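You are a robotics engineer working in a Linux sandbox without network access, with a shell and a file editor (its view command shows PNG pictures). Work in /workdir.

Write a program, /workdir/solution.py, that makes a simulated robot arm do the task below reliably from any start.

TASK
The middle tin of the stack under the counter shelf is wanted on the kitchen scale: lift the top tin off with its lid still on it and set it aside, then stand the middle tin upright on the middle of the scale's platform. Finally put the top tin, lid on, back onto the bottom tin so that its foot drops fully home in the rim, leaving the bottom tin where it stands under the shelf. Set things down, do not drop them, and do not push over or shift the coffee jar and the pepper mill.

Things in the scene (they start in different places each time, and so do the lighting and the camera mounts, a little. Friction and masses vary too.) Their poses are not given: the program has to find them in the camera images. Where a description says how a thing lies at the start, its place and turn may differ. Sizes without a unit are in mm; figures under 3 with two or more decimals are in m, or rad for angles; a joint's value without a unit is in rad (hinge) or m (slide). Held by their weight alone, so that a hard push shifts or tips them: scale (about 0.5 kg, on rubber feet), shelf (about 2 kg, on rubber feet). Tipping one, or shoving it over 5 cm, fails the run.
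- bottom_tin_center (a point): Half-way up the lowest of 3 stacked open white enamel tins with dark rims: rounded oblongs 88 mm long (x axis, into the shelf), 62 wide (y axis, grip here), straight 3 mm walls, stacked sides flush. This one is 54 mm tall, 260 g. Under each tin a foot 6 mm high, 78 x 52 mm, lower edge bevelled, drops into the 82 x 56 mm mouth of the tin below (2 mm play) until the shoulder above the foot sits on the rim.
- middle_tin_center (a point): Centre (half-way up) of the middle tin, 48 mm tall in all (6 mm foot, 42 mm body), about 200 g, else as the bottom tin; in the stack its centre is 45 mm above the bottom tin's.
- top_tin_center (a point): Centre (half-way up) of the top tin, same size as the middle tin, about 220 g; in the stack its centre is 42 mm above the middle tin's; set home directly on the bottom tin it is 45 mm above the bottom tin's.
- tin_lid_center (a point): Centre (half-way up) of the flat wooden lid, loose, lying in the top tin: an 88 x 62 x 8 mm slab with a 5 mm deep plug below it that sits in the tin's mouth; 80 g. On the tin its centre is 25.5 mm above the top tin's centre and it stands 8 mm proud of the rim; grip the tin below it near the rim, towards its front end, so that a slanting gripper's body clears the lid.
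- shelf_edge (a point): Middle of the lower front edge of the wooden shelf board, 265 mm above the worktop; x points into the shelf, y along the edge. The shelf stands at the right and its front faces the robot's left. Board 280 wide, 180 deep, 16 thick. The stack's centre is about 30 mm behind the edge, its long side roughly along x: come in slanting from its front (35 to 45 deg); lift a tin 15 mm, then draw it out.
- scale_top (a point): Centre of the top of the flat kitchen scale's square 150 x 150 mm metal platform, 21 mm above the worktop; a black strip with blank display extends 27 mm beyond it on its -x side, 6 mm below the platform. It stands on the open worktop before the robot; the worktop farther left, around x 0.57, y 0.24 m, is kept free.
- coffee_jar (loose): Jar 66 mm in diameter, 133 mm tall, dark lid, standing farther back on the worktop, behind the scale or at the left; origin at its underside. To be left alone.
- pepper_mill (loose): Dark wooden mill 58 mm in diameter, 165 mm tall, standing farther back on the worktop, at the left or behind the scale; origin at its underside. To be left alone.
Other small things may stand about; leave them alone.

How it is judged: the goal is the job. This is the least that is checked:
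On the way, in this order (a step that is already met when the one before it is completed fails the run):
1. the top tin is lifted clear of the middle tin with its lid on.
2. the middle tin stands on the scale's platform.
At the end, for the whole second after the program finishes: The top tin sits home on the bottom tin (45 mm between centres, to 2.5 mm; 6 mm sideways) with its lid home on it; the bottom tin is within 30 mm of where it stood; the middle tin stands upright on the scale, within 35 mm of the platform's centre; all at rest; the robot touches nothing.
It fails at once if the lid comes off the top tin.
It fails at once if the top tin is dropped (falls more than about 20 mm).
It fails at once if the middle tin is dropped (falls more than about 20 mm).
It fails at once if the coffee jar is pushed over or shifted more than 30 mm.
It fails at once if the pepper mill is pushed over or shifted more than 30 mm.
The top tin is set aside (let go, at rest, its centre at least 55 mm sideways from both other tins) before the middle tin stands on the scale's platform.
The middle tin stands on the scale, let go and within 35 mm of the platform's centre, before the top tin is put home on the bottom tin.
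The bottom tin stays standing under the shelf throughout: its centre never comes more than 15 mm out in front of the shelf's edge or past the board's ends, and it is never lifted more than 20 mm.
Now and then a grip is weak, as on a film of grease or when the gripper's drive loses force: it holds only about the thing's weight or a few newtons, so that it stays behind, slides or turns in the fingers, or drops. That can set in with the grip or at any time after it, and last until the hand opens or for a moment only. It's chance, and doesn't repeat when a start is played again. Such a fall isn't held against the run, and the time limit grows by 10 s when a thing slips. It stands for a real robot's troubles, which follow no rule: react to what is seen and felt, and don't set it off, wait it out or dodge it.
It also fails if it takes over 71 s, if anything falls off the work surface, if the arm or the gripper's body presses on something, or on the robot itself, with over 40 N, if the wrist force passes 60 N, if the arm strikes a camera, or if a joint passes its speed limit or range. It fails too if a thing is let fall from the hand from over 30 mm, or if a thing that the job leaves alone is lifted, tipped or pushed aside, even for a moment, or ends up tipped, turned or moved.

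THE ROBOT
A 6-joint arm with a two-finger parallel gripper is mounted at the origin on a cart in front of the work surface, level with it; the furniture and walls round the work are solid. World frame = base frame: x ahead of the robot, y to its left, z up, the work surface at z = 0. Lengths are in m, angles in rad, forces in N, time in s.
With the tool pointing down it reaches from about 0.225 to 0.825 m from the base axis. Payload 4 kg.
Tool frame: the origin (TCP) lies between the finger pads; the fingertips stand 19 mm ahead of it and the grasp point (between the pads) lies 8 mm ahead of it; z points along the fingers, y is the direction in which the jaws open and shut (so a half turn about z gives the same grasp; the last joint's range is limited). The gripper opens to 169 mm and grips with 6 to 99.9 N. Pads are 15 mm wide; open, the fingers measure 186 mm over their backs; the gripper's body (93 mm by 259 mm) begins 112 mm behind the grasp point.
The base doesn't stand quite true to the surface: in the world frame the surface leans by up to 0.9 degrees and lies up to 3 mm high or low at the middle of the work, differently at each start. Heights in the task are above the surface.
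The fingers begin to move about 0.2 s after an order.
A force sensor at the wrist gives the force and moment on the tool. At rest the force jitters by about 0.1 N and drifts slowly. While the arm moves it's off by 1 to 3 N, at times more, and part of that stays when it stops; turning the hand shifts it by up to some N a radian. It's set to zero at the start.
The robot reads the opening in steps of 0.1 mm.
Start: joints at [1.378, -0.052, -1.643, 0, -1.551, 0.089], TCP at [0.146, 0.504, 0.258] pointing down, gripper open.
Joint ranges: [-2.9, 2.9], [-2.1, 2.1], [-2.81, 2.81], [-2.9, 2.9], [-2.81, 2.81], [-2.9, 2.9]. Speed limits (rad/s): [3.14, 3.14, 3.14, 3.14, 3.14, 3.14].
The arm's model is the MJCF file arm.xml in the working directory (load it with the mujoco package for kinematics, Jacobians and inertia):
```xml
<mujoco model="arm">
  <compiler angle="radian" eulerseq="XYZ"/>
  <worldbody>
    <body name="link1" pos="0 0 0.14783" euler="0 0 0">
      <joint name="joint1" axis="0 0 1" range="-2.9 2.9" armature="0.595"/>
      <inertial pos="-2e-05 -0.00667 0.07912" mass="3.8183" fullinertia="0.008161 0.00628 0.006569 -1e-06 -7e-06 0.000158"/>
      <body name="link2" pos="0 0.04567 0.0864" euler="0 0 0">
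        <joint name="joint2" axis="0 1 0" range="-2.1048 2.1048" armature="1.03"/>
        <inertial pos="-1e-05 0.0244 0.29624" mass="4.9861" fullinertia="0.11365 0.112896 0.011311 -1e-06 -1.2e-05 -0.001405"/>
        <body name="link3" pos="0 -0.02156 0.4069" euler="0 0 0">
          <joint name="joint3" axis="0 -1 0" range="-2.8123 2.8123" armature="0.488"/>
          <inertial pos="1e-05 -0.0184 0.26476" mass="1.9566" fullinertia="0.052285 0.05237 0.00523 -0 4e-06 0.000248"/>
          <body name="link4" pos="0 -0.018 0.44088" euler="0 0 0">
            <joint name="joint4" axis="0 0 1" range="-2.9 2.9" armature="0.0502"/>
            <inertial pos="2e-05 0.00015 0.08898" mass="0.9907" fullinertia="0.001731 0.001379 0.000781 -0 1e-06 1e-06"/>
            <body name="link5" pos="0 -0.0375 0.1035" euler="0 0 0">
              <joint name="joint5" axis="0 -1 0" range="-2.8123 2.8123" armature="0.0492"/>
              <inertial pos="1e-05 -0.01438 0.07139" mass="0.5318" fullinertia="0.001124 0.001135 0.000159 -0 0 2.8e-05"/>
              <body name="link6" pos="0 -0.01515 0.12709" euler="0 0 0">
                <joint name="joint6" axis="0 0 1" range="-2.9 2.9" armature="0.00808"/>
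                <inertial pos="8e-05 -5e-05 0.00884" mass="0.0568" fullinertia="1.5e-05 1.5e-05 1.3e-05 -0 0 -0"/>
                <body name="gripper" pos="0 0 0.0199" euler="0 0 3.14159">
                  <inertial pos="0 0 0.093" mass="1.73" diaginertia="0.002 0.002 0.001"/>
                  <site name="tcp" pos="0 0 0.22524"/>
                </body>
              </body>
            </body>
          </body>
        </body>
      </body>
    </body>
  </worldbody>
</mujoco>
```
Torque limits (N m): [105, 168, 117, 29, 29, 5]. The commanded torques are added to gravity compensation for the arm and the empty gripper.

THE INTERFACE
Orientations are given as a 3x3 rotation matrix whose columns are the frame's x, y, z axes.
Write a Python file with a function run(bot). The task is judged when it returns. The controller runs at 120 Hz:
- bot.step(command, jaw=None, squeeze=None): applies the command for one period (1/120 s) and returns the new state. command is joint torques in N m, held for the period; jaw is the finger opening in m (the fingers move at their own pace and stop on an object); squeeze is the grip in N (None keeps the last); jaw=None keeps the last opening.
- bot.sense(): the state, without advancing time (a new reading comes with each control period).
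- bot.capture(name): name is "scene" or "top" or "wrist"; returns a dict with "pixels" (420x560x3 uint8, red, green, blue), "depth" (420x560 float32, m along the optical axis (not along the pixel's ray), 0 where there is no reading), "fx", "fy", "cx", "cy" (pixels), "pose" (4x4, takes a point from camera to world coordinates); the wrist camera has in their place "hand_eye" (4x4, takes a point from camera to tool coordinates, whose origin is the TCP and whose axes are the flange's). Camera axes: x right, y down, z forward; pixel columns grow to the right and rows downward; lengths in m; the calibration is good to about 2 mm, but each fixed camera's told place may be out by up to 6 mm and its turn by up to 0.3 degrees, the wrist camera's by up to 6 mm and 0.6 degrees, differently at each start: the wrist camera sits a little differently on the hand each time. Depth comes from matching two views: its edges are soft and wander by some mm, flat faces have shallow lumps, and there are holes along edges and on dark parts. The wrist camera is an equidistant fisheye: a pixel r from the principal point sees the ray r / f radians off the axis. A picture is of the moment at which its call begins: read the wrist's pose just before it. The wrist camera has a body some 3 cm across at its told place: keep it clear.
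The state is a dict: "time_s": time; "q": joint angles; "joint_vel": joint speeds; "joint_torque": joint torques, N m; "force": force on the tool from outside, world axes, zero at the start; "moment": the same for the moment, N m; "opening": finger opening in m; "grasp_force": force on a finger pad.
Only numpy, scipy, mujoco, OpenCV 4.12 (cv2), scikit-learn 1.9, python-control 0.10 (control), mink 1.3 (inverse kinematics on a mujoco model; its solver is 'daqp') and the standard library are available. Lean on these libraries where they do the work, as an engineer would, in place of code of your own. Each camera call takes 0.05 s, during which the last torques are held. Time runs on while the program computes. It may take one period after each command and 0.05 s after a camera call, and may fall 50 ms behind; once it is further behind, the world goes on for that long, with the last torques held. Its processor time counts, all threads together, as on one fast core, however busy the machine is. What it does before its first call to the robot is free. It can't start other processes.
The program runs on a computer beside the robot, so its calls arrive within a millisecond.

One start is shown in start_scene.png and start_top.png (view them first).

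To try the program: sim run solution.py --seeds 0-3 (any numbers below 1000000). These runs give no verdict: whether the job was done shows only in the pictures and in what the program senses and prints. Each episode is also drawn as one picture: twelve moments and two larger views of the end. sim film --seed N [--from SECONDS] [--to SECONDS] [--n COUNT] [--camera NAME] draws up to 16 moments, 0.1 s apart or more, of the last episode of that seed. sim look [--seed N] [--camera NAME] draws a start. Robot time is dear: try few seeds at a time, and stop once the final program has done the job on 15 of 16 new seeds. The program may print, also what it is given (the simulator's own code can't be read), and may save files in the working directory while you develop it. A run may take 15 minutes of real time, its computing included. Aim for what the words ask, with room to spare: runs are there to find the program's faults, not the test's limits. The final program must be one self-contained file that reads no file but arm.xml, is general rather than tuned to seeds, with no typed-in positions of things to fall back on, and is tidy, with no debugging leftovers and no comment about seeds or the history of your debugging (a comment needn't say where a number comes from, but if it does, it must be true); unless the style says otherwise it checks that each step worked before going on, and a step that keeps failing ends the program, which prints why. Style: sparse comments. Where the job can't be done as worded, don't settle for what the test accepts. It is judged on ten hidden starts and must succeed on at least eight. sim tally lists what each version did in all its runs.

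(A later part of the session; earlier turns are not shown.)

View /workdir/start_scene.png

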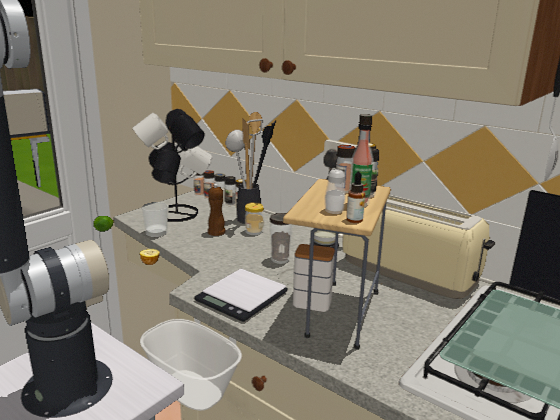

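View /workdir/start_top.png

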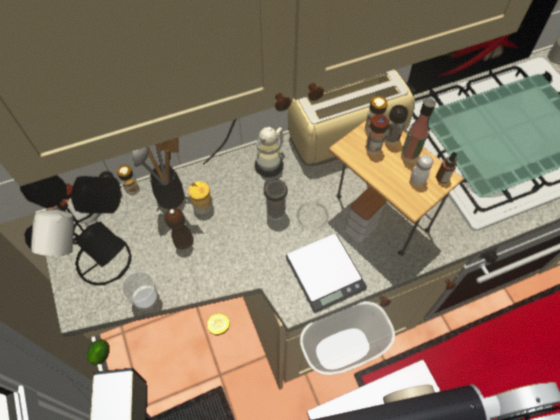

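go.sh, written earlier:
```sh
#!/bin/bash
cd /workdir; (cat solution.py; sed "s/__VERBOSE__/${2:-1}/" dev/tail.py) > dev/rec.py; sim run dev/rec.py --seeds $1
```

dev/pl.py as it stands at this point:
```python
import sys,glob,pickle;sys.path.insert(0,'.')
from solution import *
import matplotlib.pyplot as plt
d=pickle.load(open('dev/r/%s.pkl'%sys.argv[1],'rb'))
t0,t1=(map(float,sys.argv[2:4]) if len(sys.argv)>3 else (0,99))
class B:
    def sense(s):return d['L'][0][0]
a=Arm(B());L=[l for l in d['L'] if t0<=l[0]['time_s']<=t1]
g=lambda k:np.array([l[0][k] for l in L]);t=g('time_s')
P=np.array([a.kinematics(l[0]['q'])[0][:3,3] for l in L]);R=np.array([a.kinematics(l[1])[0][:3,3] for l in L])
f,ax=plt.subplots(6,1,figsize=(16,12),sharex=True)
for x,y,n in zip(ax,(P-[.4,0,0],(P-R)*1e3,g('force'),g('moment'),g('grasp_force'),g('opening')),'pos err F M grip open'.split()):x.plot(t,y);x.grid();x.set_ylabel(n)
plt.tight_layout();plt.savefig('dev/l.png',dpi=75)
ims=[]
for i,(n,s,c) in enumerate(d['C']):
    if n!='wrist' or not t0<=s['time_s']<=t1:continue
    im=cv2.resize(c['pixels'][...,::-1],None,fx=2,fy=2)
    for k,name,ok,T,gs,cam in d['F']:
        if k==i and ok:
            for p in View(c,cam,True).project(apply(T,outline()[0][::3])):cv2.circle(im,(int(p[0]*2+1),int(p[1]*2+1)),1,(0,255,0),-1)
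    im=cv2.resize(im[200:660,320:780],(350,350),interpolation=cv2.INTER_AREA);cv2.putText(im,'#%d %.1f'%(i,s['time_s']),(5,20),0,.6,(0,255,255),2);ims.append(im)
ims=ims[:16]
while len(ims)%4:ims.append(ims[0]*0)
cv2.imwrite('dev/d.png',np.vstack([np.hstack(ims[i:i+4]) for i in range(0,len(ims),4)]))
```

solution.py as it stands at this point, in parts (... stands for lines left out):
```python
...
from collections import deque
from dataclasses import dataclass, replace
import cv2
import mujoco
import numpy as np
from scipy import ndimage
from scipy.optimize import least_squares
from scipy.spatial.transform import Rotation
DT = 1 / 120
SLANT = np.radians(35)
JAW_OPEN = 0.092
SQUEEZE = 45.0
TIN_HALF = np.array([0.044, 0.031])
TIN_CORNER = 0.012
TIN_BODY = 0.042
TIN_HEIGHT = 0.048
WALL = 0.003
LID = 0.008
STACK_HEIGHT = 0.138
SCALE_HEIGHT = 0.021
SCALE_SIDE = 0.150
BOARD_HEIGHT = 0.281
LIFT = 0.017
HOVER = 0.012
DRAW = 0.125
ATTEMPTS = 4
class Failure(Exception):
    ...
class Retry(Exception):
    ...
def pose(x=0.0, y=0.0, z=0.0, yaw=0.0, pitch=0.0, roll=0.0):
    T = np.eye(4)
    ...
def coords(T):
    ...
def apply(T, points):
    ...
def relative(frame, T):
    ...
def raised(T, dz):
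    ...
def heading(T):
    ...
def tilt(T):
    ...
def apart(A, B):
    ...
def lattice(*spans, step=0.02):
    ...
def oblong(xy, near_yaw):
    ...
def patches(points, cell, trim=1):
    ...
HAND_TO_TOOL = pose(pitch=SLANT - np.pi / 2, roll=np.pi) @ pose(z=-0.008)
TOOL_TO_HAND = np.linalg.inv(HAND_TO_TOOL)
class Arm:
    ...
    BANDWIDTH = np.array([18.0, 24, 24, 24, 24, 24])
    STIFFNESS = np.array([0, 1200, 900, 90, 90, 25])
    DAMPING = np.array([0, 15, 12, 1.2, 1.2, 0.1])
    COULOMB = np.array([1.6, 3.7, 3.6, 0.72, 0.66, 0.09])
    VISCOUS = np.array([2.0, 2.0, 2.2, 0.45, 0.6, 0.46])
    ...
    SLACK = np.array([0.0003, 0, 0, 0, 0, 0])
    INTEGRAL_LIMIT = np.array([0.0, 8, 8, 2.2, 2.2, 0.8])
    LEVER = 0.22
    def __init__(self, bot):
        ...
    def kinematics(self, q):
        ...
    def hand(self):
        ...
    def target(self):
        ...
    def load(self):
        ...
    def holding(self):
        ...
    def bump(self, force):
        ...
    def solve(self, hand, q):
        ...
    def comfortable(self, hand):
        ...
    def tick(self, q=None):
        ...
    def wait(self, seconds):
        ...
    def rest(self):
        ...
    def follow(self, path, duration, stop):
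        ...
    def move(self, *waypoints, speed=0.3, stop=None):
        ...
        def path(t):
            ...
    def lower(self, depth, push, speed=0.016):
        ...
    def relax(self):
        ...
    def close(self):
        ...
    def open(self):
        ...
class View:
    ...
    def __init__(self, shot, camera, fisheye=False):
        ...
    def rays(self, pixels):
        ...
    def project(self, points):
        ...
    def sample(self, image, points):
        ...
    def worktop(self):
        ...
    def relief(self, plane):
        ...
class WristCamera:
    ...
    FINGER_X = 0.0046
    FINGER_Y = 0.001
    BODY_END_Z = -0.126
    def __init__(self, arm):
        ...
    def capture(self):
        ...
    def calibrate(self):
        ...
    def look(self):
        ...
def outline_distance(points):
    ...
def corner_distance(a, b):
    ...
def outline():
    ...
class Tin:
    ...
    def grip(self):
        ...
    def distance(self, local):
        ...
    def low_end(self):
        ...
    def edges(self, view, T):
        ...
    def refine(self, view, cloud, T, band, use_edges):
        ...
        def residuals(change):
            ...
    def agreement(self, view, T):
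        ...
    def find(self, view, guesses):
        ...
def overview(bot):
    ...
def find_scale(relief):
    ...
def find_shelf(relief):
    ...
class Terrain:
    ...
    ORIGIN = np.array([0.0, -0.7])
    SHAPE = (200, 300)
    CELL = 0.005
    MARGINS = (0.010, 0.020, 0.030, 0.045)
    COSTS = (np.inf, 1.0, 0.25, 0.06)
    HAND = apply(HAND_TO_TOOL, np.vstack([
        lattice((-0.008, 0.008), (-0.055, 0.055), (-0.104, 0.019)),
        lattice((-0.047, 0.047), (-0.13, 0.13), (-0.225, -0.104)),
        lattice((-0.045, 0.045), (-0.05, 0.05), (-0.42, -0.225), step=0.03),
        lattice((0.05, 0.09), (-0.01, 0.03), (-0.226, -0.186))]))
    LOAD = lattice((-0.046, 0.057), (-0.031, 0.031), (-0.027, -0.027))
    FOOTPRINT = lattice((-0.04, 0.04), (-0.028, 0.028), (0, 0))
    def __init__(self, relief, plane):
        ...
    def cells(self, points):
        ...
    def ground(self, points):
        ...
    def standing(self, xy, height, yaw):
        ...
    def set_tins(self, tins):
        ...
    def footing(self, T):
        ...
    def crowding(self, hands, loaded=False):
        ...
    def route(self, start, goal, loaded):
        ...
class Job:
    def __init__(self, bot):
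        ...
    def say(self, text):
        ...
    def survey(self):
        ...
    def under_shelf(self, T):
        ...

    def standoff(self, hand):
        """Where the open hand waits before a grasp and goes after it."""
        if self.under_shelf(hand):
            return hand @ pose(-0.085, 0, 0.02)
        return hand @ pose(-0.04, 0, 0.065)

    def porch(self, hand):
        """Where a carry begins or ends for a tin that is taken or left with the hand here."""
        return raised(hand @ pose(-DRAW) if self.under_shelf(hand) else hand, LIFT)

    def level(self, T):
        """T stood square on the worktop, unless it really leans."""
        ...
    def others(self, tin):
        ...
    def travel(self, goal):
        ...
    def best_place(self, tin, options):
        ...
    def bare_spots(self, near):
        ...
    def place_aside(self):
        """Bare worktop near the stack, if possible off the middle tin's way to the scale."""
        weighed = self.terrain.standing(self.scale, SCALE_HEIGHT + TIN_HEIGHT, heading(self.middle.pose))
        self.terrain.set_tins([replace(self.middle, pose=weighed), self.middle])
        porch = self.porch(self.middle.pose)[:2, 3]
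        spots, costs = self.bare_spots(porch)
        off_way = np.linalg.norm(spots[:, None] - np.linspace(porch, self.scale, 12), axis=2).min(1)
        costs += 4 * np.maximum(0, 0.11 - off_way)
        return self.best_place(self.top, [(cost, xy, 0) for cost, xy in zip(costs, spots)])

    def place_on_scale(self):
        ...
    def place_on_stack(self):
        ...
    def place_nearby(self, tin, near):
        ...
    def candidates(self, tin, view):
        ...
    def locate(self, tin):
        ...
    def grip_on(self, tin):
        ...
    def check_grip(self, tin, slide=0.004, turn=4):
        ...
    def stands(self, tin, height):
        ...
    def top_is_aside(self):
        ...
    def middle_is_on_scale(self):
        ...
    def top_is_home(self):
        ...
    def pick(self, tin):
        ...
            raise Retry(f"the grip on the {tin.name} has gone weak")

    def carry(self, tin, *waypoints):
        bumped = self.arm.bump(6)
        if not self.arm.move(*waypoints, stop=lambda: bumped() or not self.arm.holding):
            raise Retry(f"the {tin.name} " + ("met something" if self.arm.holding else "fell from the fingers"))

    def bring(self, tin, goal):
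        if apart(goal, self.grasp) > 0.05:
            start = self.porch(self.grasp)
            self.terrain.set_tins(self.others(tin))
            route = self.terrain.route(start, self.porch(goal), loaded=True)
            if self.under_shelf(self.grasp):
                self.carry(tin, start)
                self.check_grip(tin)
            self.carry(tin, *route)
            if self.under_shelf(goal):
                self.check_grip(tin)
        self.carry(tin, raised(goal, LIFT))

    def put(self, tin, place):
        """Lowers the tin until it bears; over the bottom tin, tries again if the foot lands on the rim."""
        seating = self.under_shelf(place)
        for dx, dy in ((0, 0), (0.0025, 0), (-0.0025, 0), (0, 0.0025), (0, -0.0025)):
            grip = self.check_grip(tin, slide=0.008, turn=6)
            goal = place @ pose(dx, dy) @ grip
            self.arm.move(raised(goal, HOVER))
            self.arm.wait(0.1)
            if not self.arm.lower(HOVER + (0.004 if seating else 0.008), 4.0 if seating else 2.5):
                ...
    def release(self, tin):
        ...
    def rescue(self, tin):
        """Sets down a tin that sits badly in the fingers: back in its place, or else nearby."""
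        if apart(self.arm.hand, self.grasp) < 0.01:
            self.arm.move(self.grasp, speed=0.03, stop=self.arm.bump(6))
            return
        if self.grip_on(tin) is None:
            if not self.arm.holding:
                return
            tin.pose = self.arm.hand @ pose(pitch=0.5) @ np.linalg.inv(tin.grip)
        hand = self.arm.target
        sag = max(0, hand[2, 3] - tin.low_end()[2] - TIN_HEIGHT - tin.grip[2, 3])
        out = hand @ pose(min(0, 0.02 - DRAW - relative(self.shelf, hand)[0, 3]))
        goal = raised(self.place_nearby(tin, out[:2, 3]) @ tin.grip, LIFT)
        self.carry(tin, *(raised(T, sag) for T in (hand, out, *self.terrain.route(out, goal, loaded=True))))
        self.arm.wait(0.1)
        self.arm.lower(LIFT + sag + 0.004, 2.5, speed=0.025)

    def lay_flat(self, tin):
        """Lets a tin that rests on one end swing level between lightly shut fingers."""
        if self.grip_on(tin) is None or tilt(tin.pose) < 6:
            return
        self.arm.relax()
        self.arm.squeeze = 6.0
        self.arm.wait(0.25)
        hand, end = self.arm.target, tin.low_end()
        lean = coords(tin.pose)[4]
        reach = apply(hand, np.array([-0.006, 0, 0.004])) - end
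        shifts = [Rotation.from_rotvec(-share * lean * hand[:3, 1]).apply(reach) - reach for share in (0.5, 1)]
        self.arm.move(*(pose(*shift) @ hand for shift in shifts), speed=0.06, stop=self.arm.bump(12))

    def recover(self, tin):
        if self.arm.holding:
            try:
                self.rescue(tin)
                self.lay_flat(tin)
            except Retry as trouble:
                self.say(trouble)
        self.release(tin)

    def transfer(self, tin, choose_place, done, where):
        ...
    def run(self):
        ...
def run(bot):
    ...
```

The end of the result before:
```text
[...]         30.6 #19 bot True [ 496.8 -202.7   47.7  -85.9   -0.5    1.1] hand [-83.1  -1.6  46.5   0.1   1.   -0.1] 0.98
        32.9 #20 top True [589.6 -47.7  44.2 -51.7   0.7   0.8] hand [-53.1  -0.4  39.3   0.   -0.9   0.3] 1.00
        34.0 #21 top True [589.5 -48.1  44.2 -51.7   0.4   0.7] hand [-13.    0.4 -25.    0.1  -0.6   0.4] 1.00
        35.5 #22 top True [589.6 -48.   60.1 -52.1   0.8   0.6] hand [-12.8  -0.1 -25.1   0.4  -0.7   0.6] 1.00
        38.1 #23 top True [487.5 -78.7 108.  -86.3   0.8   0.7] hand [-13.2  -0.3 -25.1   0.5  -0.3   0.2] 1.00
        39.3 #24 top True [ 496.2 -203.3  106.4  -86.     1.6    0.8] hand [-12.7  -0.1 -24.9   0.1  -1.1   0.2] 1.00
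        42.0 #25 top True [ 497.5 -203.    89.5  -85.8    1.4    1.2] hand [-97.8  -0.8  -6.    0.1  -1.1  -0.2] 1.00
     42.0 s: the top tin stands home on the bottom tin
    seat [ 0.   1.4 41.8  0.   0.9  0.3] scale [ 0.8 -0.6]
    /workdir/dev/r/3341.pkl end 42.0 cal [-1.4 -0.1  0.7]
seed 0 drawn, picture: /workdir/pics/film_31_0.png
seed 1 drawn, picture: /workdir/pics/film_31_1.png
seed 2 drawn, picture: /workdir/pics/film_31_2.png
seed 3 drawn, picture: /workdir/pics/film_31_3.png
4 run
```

```bash
cd /workdir; python dev/pl.py 15371 22 35; cp dev/l.png dev/l1.png; cat > dev/v7.py <<'E'
import sys,glob,pickle;sys.path.insert(0,'.')
from solution import *
import matplotlib.pyplot as plt
f,ax=plt.subplots(1,2,figsize=(12,7))
for n in(15371,31025,2434):
    d=pickle.load(open('dev/r/%s.pkl'%n,'rb'))
    class B:
        def sense(s):return d['L'][0][0]
    a=Arm(B())
    for _,s,c in d['C'][-2:]:
        v=View(c,c['pose']);P=apply(np.linalg.inv(a.kinematics(s['q'])[0]),v.points[v.valid])*1e3
        P=P[(abs(P[:,0])<100)&(abs(P[:,1])<170)&(P[:,2]<0)&(P[:,2]>-450)]
        ax[0].plot(P[:,0],P[:,2],'.',ms=1);ax[1].plot(P[:,1],P[:,2],'.',ms=1)
for x in ax:x.set_aspect('equal');x.grid()
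plt.tight_layout();plt.savefig('dev/l.png',dpi=70)
E
python dev/v7.py
```

View /workdir/dev/l1.png

View /workdir/dev/l.png

View /workdir/pics/film_31_0.png

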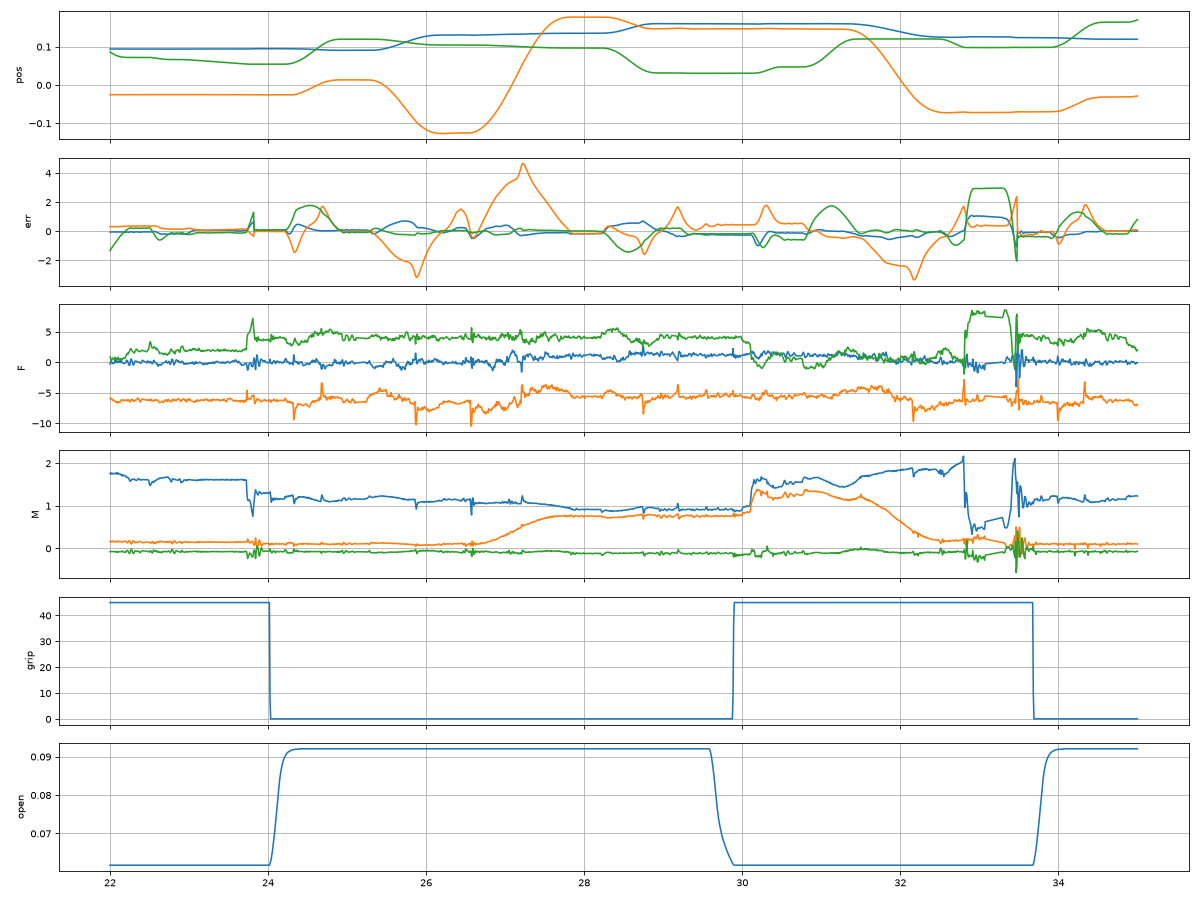

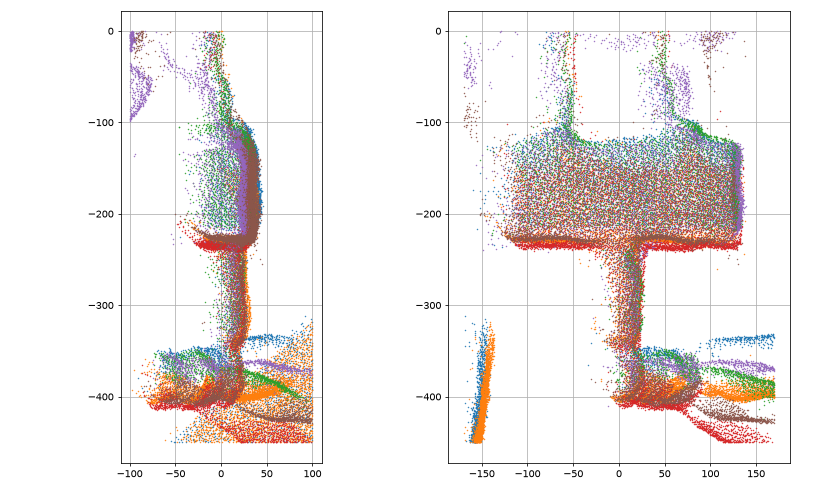

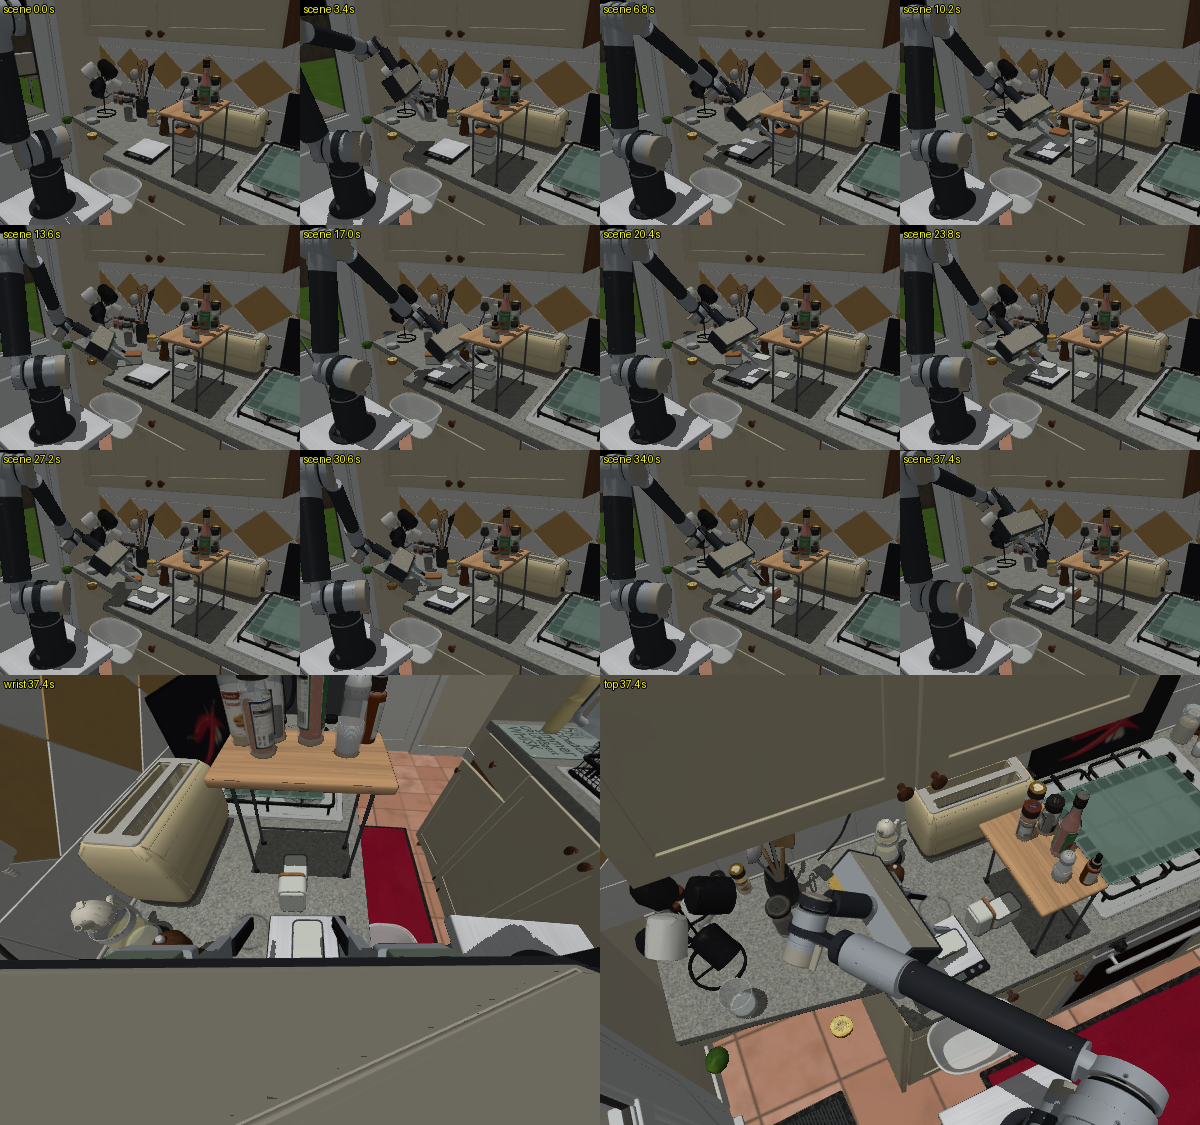

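```bash
cd /workdir; cat > dev/ed.py <<'E'
s=open('/workdir/solution.py').read()
def rep(a,b):
    global s
    assert s.count(a)==1,(s.count(a),a)
    s=s.replace(a,b);open('/workdir/solution.py','w').write(s)
def between(a,b,new):
    i=s.index(a);j=s.index(b,i);rep(s[i:j],new)
E
PYTHONPATH=dev python - <<'E'
from ed import *
between("    def porch(self","    def level",'''    def way_out(self, hand):
        """Two waypoints that lift a tin from its place and draw it from under the shelf."""
        if not self.under_shelf(hand):
            return [raised(hand, LIFT)] * 2
        lifts = LIFT + np.arange(0, 0.031, 0.006)
        outside = [raised(hand, lift) @ pose(pitch=-coords(hand)[4]) @ pose(-DRAW) for lift in lifts]
        best = np.argmin(self.terrain.crowding(outside, loaded=True))
        return [outside[best] @ pose(DRAW), outside[best]]

''')
rep("porch = self.porch(self.middle.pose)[:2, 3]","porch = (self.middle.pose @ pose(-DRAW))[:2, 3]")
between("    def bring(self","    def put",'''    def bring(self, tin, goal):
        if apart(goal, self.grasp) < 0.05:
            self.carry(tin, raised(goal, max(LIFT, self.arm.target[2, 3] - goal[2, 3])), raised(goal, LIFT))
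            return
        self.terrain.set_tins(self.others(tin))
        lifted, start = self.way_out(self.grasp)
        above, end = self.way_out(goal)
        route = self.terrain.route(start, end, loaded=True)
        if self.under_shelf(self.grasp):
            self.carry(tin, lifted, start)
            self.check_grip(tin)
        self.carry(tin, *route)
        if self.under_shelf(goal):
            self.check_grip(tin)
            self.carry(tin, above, raised(goal, LIFT))

''')
rep('''        if self.grip_on(tin) is None:
            if not self.arm.holding:''','''        self.arm.move(raised(self.arm.target, 0.008))
        if self.grip_on(tin) is None:
            if not self.arm.holding:''')
between("        self.carry(tin, *(raised(T, sag)","    def lay_flat",'''        bumped = self.arm.bump(6)
        self.arm.move(*(raised(T, sag) for T in (hand, out, *self.terrain.route(out, goal, loaded=True))),
                      stop=lambda: bumped() or not self.arm.holding)
        self.arm.wait(0.1)
        depth = self.arm.target[2, 3] - goal[2, 3] + LIFT + 0.005
        if self.arm.holding and not bumped():
            self.arm.lower(depth, 2.5, speed=0.025)

''')
rep('''            try:
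                self.rescue(tin)
                self.lay_flat(tin)
            except Retry as trouble:
                self.say(trouble)
''','''            self.rescue(tin)
            self.lay_flat(tin)
''')
E
dev/go.sh 0 0; dev/go.sh 4-9 0
```

```text
seed 0: ran (39.24 s, 0.24 s of it while the program computed)
  peaks (forces smoothed over 0.04 s; joint_speed as a share of its limit): {'wrist_N': 4.94, 'joint_speed': 0.4}
  printed:
     14.8 s: the top tin stands aside
     25.5 s: the middle tin stands on the middle of the scale
     37.7 s: the top tin stands home on the bottom tin
    seat [-0.4  1.6 41.6  0.2  1.  -0.2] scale [0.9 0.2]
    /workdir/dev/r/15371.pkl end 37.7 cal [ 1.5 -1.2  0.8]
seed 0 drawn, picture: /workdir/pics/film_32_0.png
1 run
seed 4: ran (38.57 s, 0.11 s of it while the program computed)
  peaks (forces smoothed over 0.04 s; joint_speed as a share of its limit): {'wrist_N': 4.35, 'joint_speed': 0.51}
  printed:
     14.8 s: the top tin stands aside
     25.7 s: the middle tin stands on the middle of the scale
     37.0 s: the top tin stands home on the bottom tin
    seat [ 0.7  1.1 41.9 -0.1  0.8 -0.2] scale [-0.  -0.2]
    /workdir/dev/r/28472.pkl end 37.0 cal [-2.9 -0.  -5.8]
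seed 5: ran (46.38 s, 0.6 s of it while the program computed)
  peaks (forces smoothed over 0.04 s; joint_speed as a share of its limit): {'wrist_N': 4.17, 'joint_speed': 0.36}
  printed:
     16.6 s: the top tin stands aside
     29.1 s: the middle tin stands on the middle of the scale
     44.8 s: the top tin stands home on the bottom tin
    seat [ 1.1  0.2 42.7 -0.1  0.4 -0.1] scale [ 0.8 -0.5]
    /workdir/dev/r/8210.pkl end 44.8 cal [-5.4 -1.1 -4.3]
seed 6: ran (46.2 s, 0.71 s of it while the program computed)
  peaks (forces smoothed over 0.04 s; joint_speed as a share of its limit): {'wrist_N': 5.02, 'joint_speed': 0.41}
  printed:
     16.2 s: the top tin stands aside
     28.7 s: the middle tin stands on the middle of the scale
     44.6 s: the top tin stands home on the bottom tin
    seat [ 0.2  1.7 42.4  0.1  0.5  0.2] scale [ 0.8 -0.8]
    /workdir/dev/r/13468.pkl end 44.6 cal [-0.2 -1.7  2.4]
seed 7: ran (39.67 s, 0.38 s of it while the program computed)
  peaks (forces smoothed over 0.04 s; joint_speed as a share of its limit): {'wrist_N': 3.92, 'joint_speed': 0.46}
  printed:
     14.8 s: the top tin stands aside
     25.7 s: the middle tin stands on the middle of the scale
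     38.1 s: the top tin stands home on the bottom tin
    seat [ 0.5  1.1 42.2  0.4  0.9 -0.4] scale [ 0.1 -0.6]
    /workdir/dev/r/6992.pkl end 38.1 cal [-0.2  1.7 -0.7]
seed 8: ran (38.5 s, 0.24 s of it while the program computed)
  peaks (forces smoothed over 0.04 s; joint_speed as a share of its limit): {'wrist_N': 4.3, 'joint_speed': 0.37}
  printed:
     14.4 s: the top tin stands aside
     25.0 s: the middle tin stands on the middle of the scale
     37.0 s: the top tin stands home on the bottom tin
    seat [ 0.1  0.1 42.5 -0.2  1.1  0.1] scale [0.2 0.4]
    /workdir/dev/r/2809.pkl end 37.0 cal [ 0.2  2.  -0.5]
seed 9: ran (50.74 s, 0.61 s of it while the program computed)
  peaks (forces smoothed over 0.04 s; joint_speed as a share of its limit): {'wrist_N': 4.94, 'joint_speed': 0.39}
  printed:
     16.2 s: the top tin stands aside
     27.6 s: the middle tin stands on the middle of the scale
     33.3 s: the fingers have no firm hold of the top tin
     49.2 s: the top tin stands home on the bottom tin
    seat [ 0.4  0.5 41.8 -0.3  0.8 -0.3] scale [ 0.2 -0.2]
    /workdir/dev/r/2411.pkl end 49.2 cal [-1.4 -2.   0.1]
seed 4 drawn, picture: /workdir/pics/film_38_4.png
seed 5 drawn, picture: /workdir/pics/film_38_5.png
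seed 6 drawn, picture: /workdir/pics/film_38_6.png
seed 7 drawn, picture: /workdir/pics/film_38_7.png
seed 8 drawn, picture: /workdir/pics/film_38_8.png
seed 9 drawn, picture: /workdir/pics/film_38_9.png
6 run
```

```bash
cd /workdir; python dev/pl.py 2411 31 50; sim tally
```

View /workdir/dev/l.png

View /workdir/pics/film_38_9.png

```text
version 1, dev/probe.py: 6 runs, on seeds 0-5; peak wrist force 1 N, highest fall 0 mm, largest shift of a thing to be left alone 1 mm
version 2, dev/probe2.py: 3 runs, on seeds 0-2; peak wrist force 2 N, highest fall 0 mm, largest shift of a thing to be left alone 1 mm
version 3, dev/probe.py: 12 runs, on seeds 6-17; peak wrist force 2 N, highest fall 0 mm, largest shift of a thing to be left alone 1 mm
version 4, dev/rec.py: 2 runs, on seeds 0-1; peak wrist force 5 N, highest fall 4 mm, largest shift of a thing to be left alone 1 mm
version 5, dev/rec.py: 4 runs, on seeds 0-3; peak wrist force 5 N, highest fall 4 mm, largest shift of a thing to be left alone 1 mm
version 6, dev/rec.py: 4 runs, on seeds 0-3; peak wrist force 5 N, highest fall 25 mm, largest shift of a thing to be left alone 6 mm
version 7, dev/rec.py: 7 runs, on seeds 0,4-9; peak wrist force 5 N, highest fall 4 mm, largest shift of a thing to be left alone 1 mm
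The program as it stands hasn't run.
```

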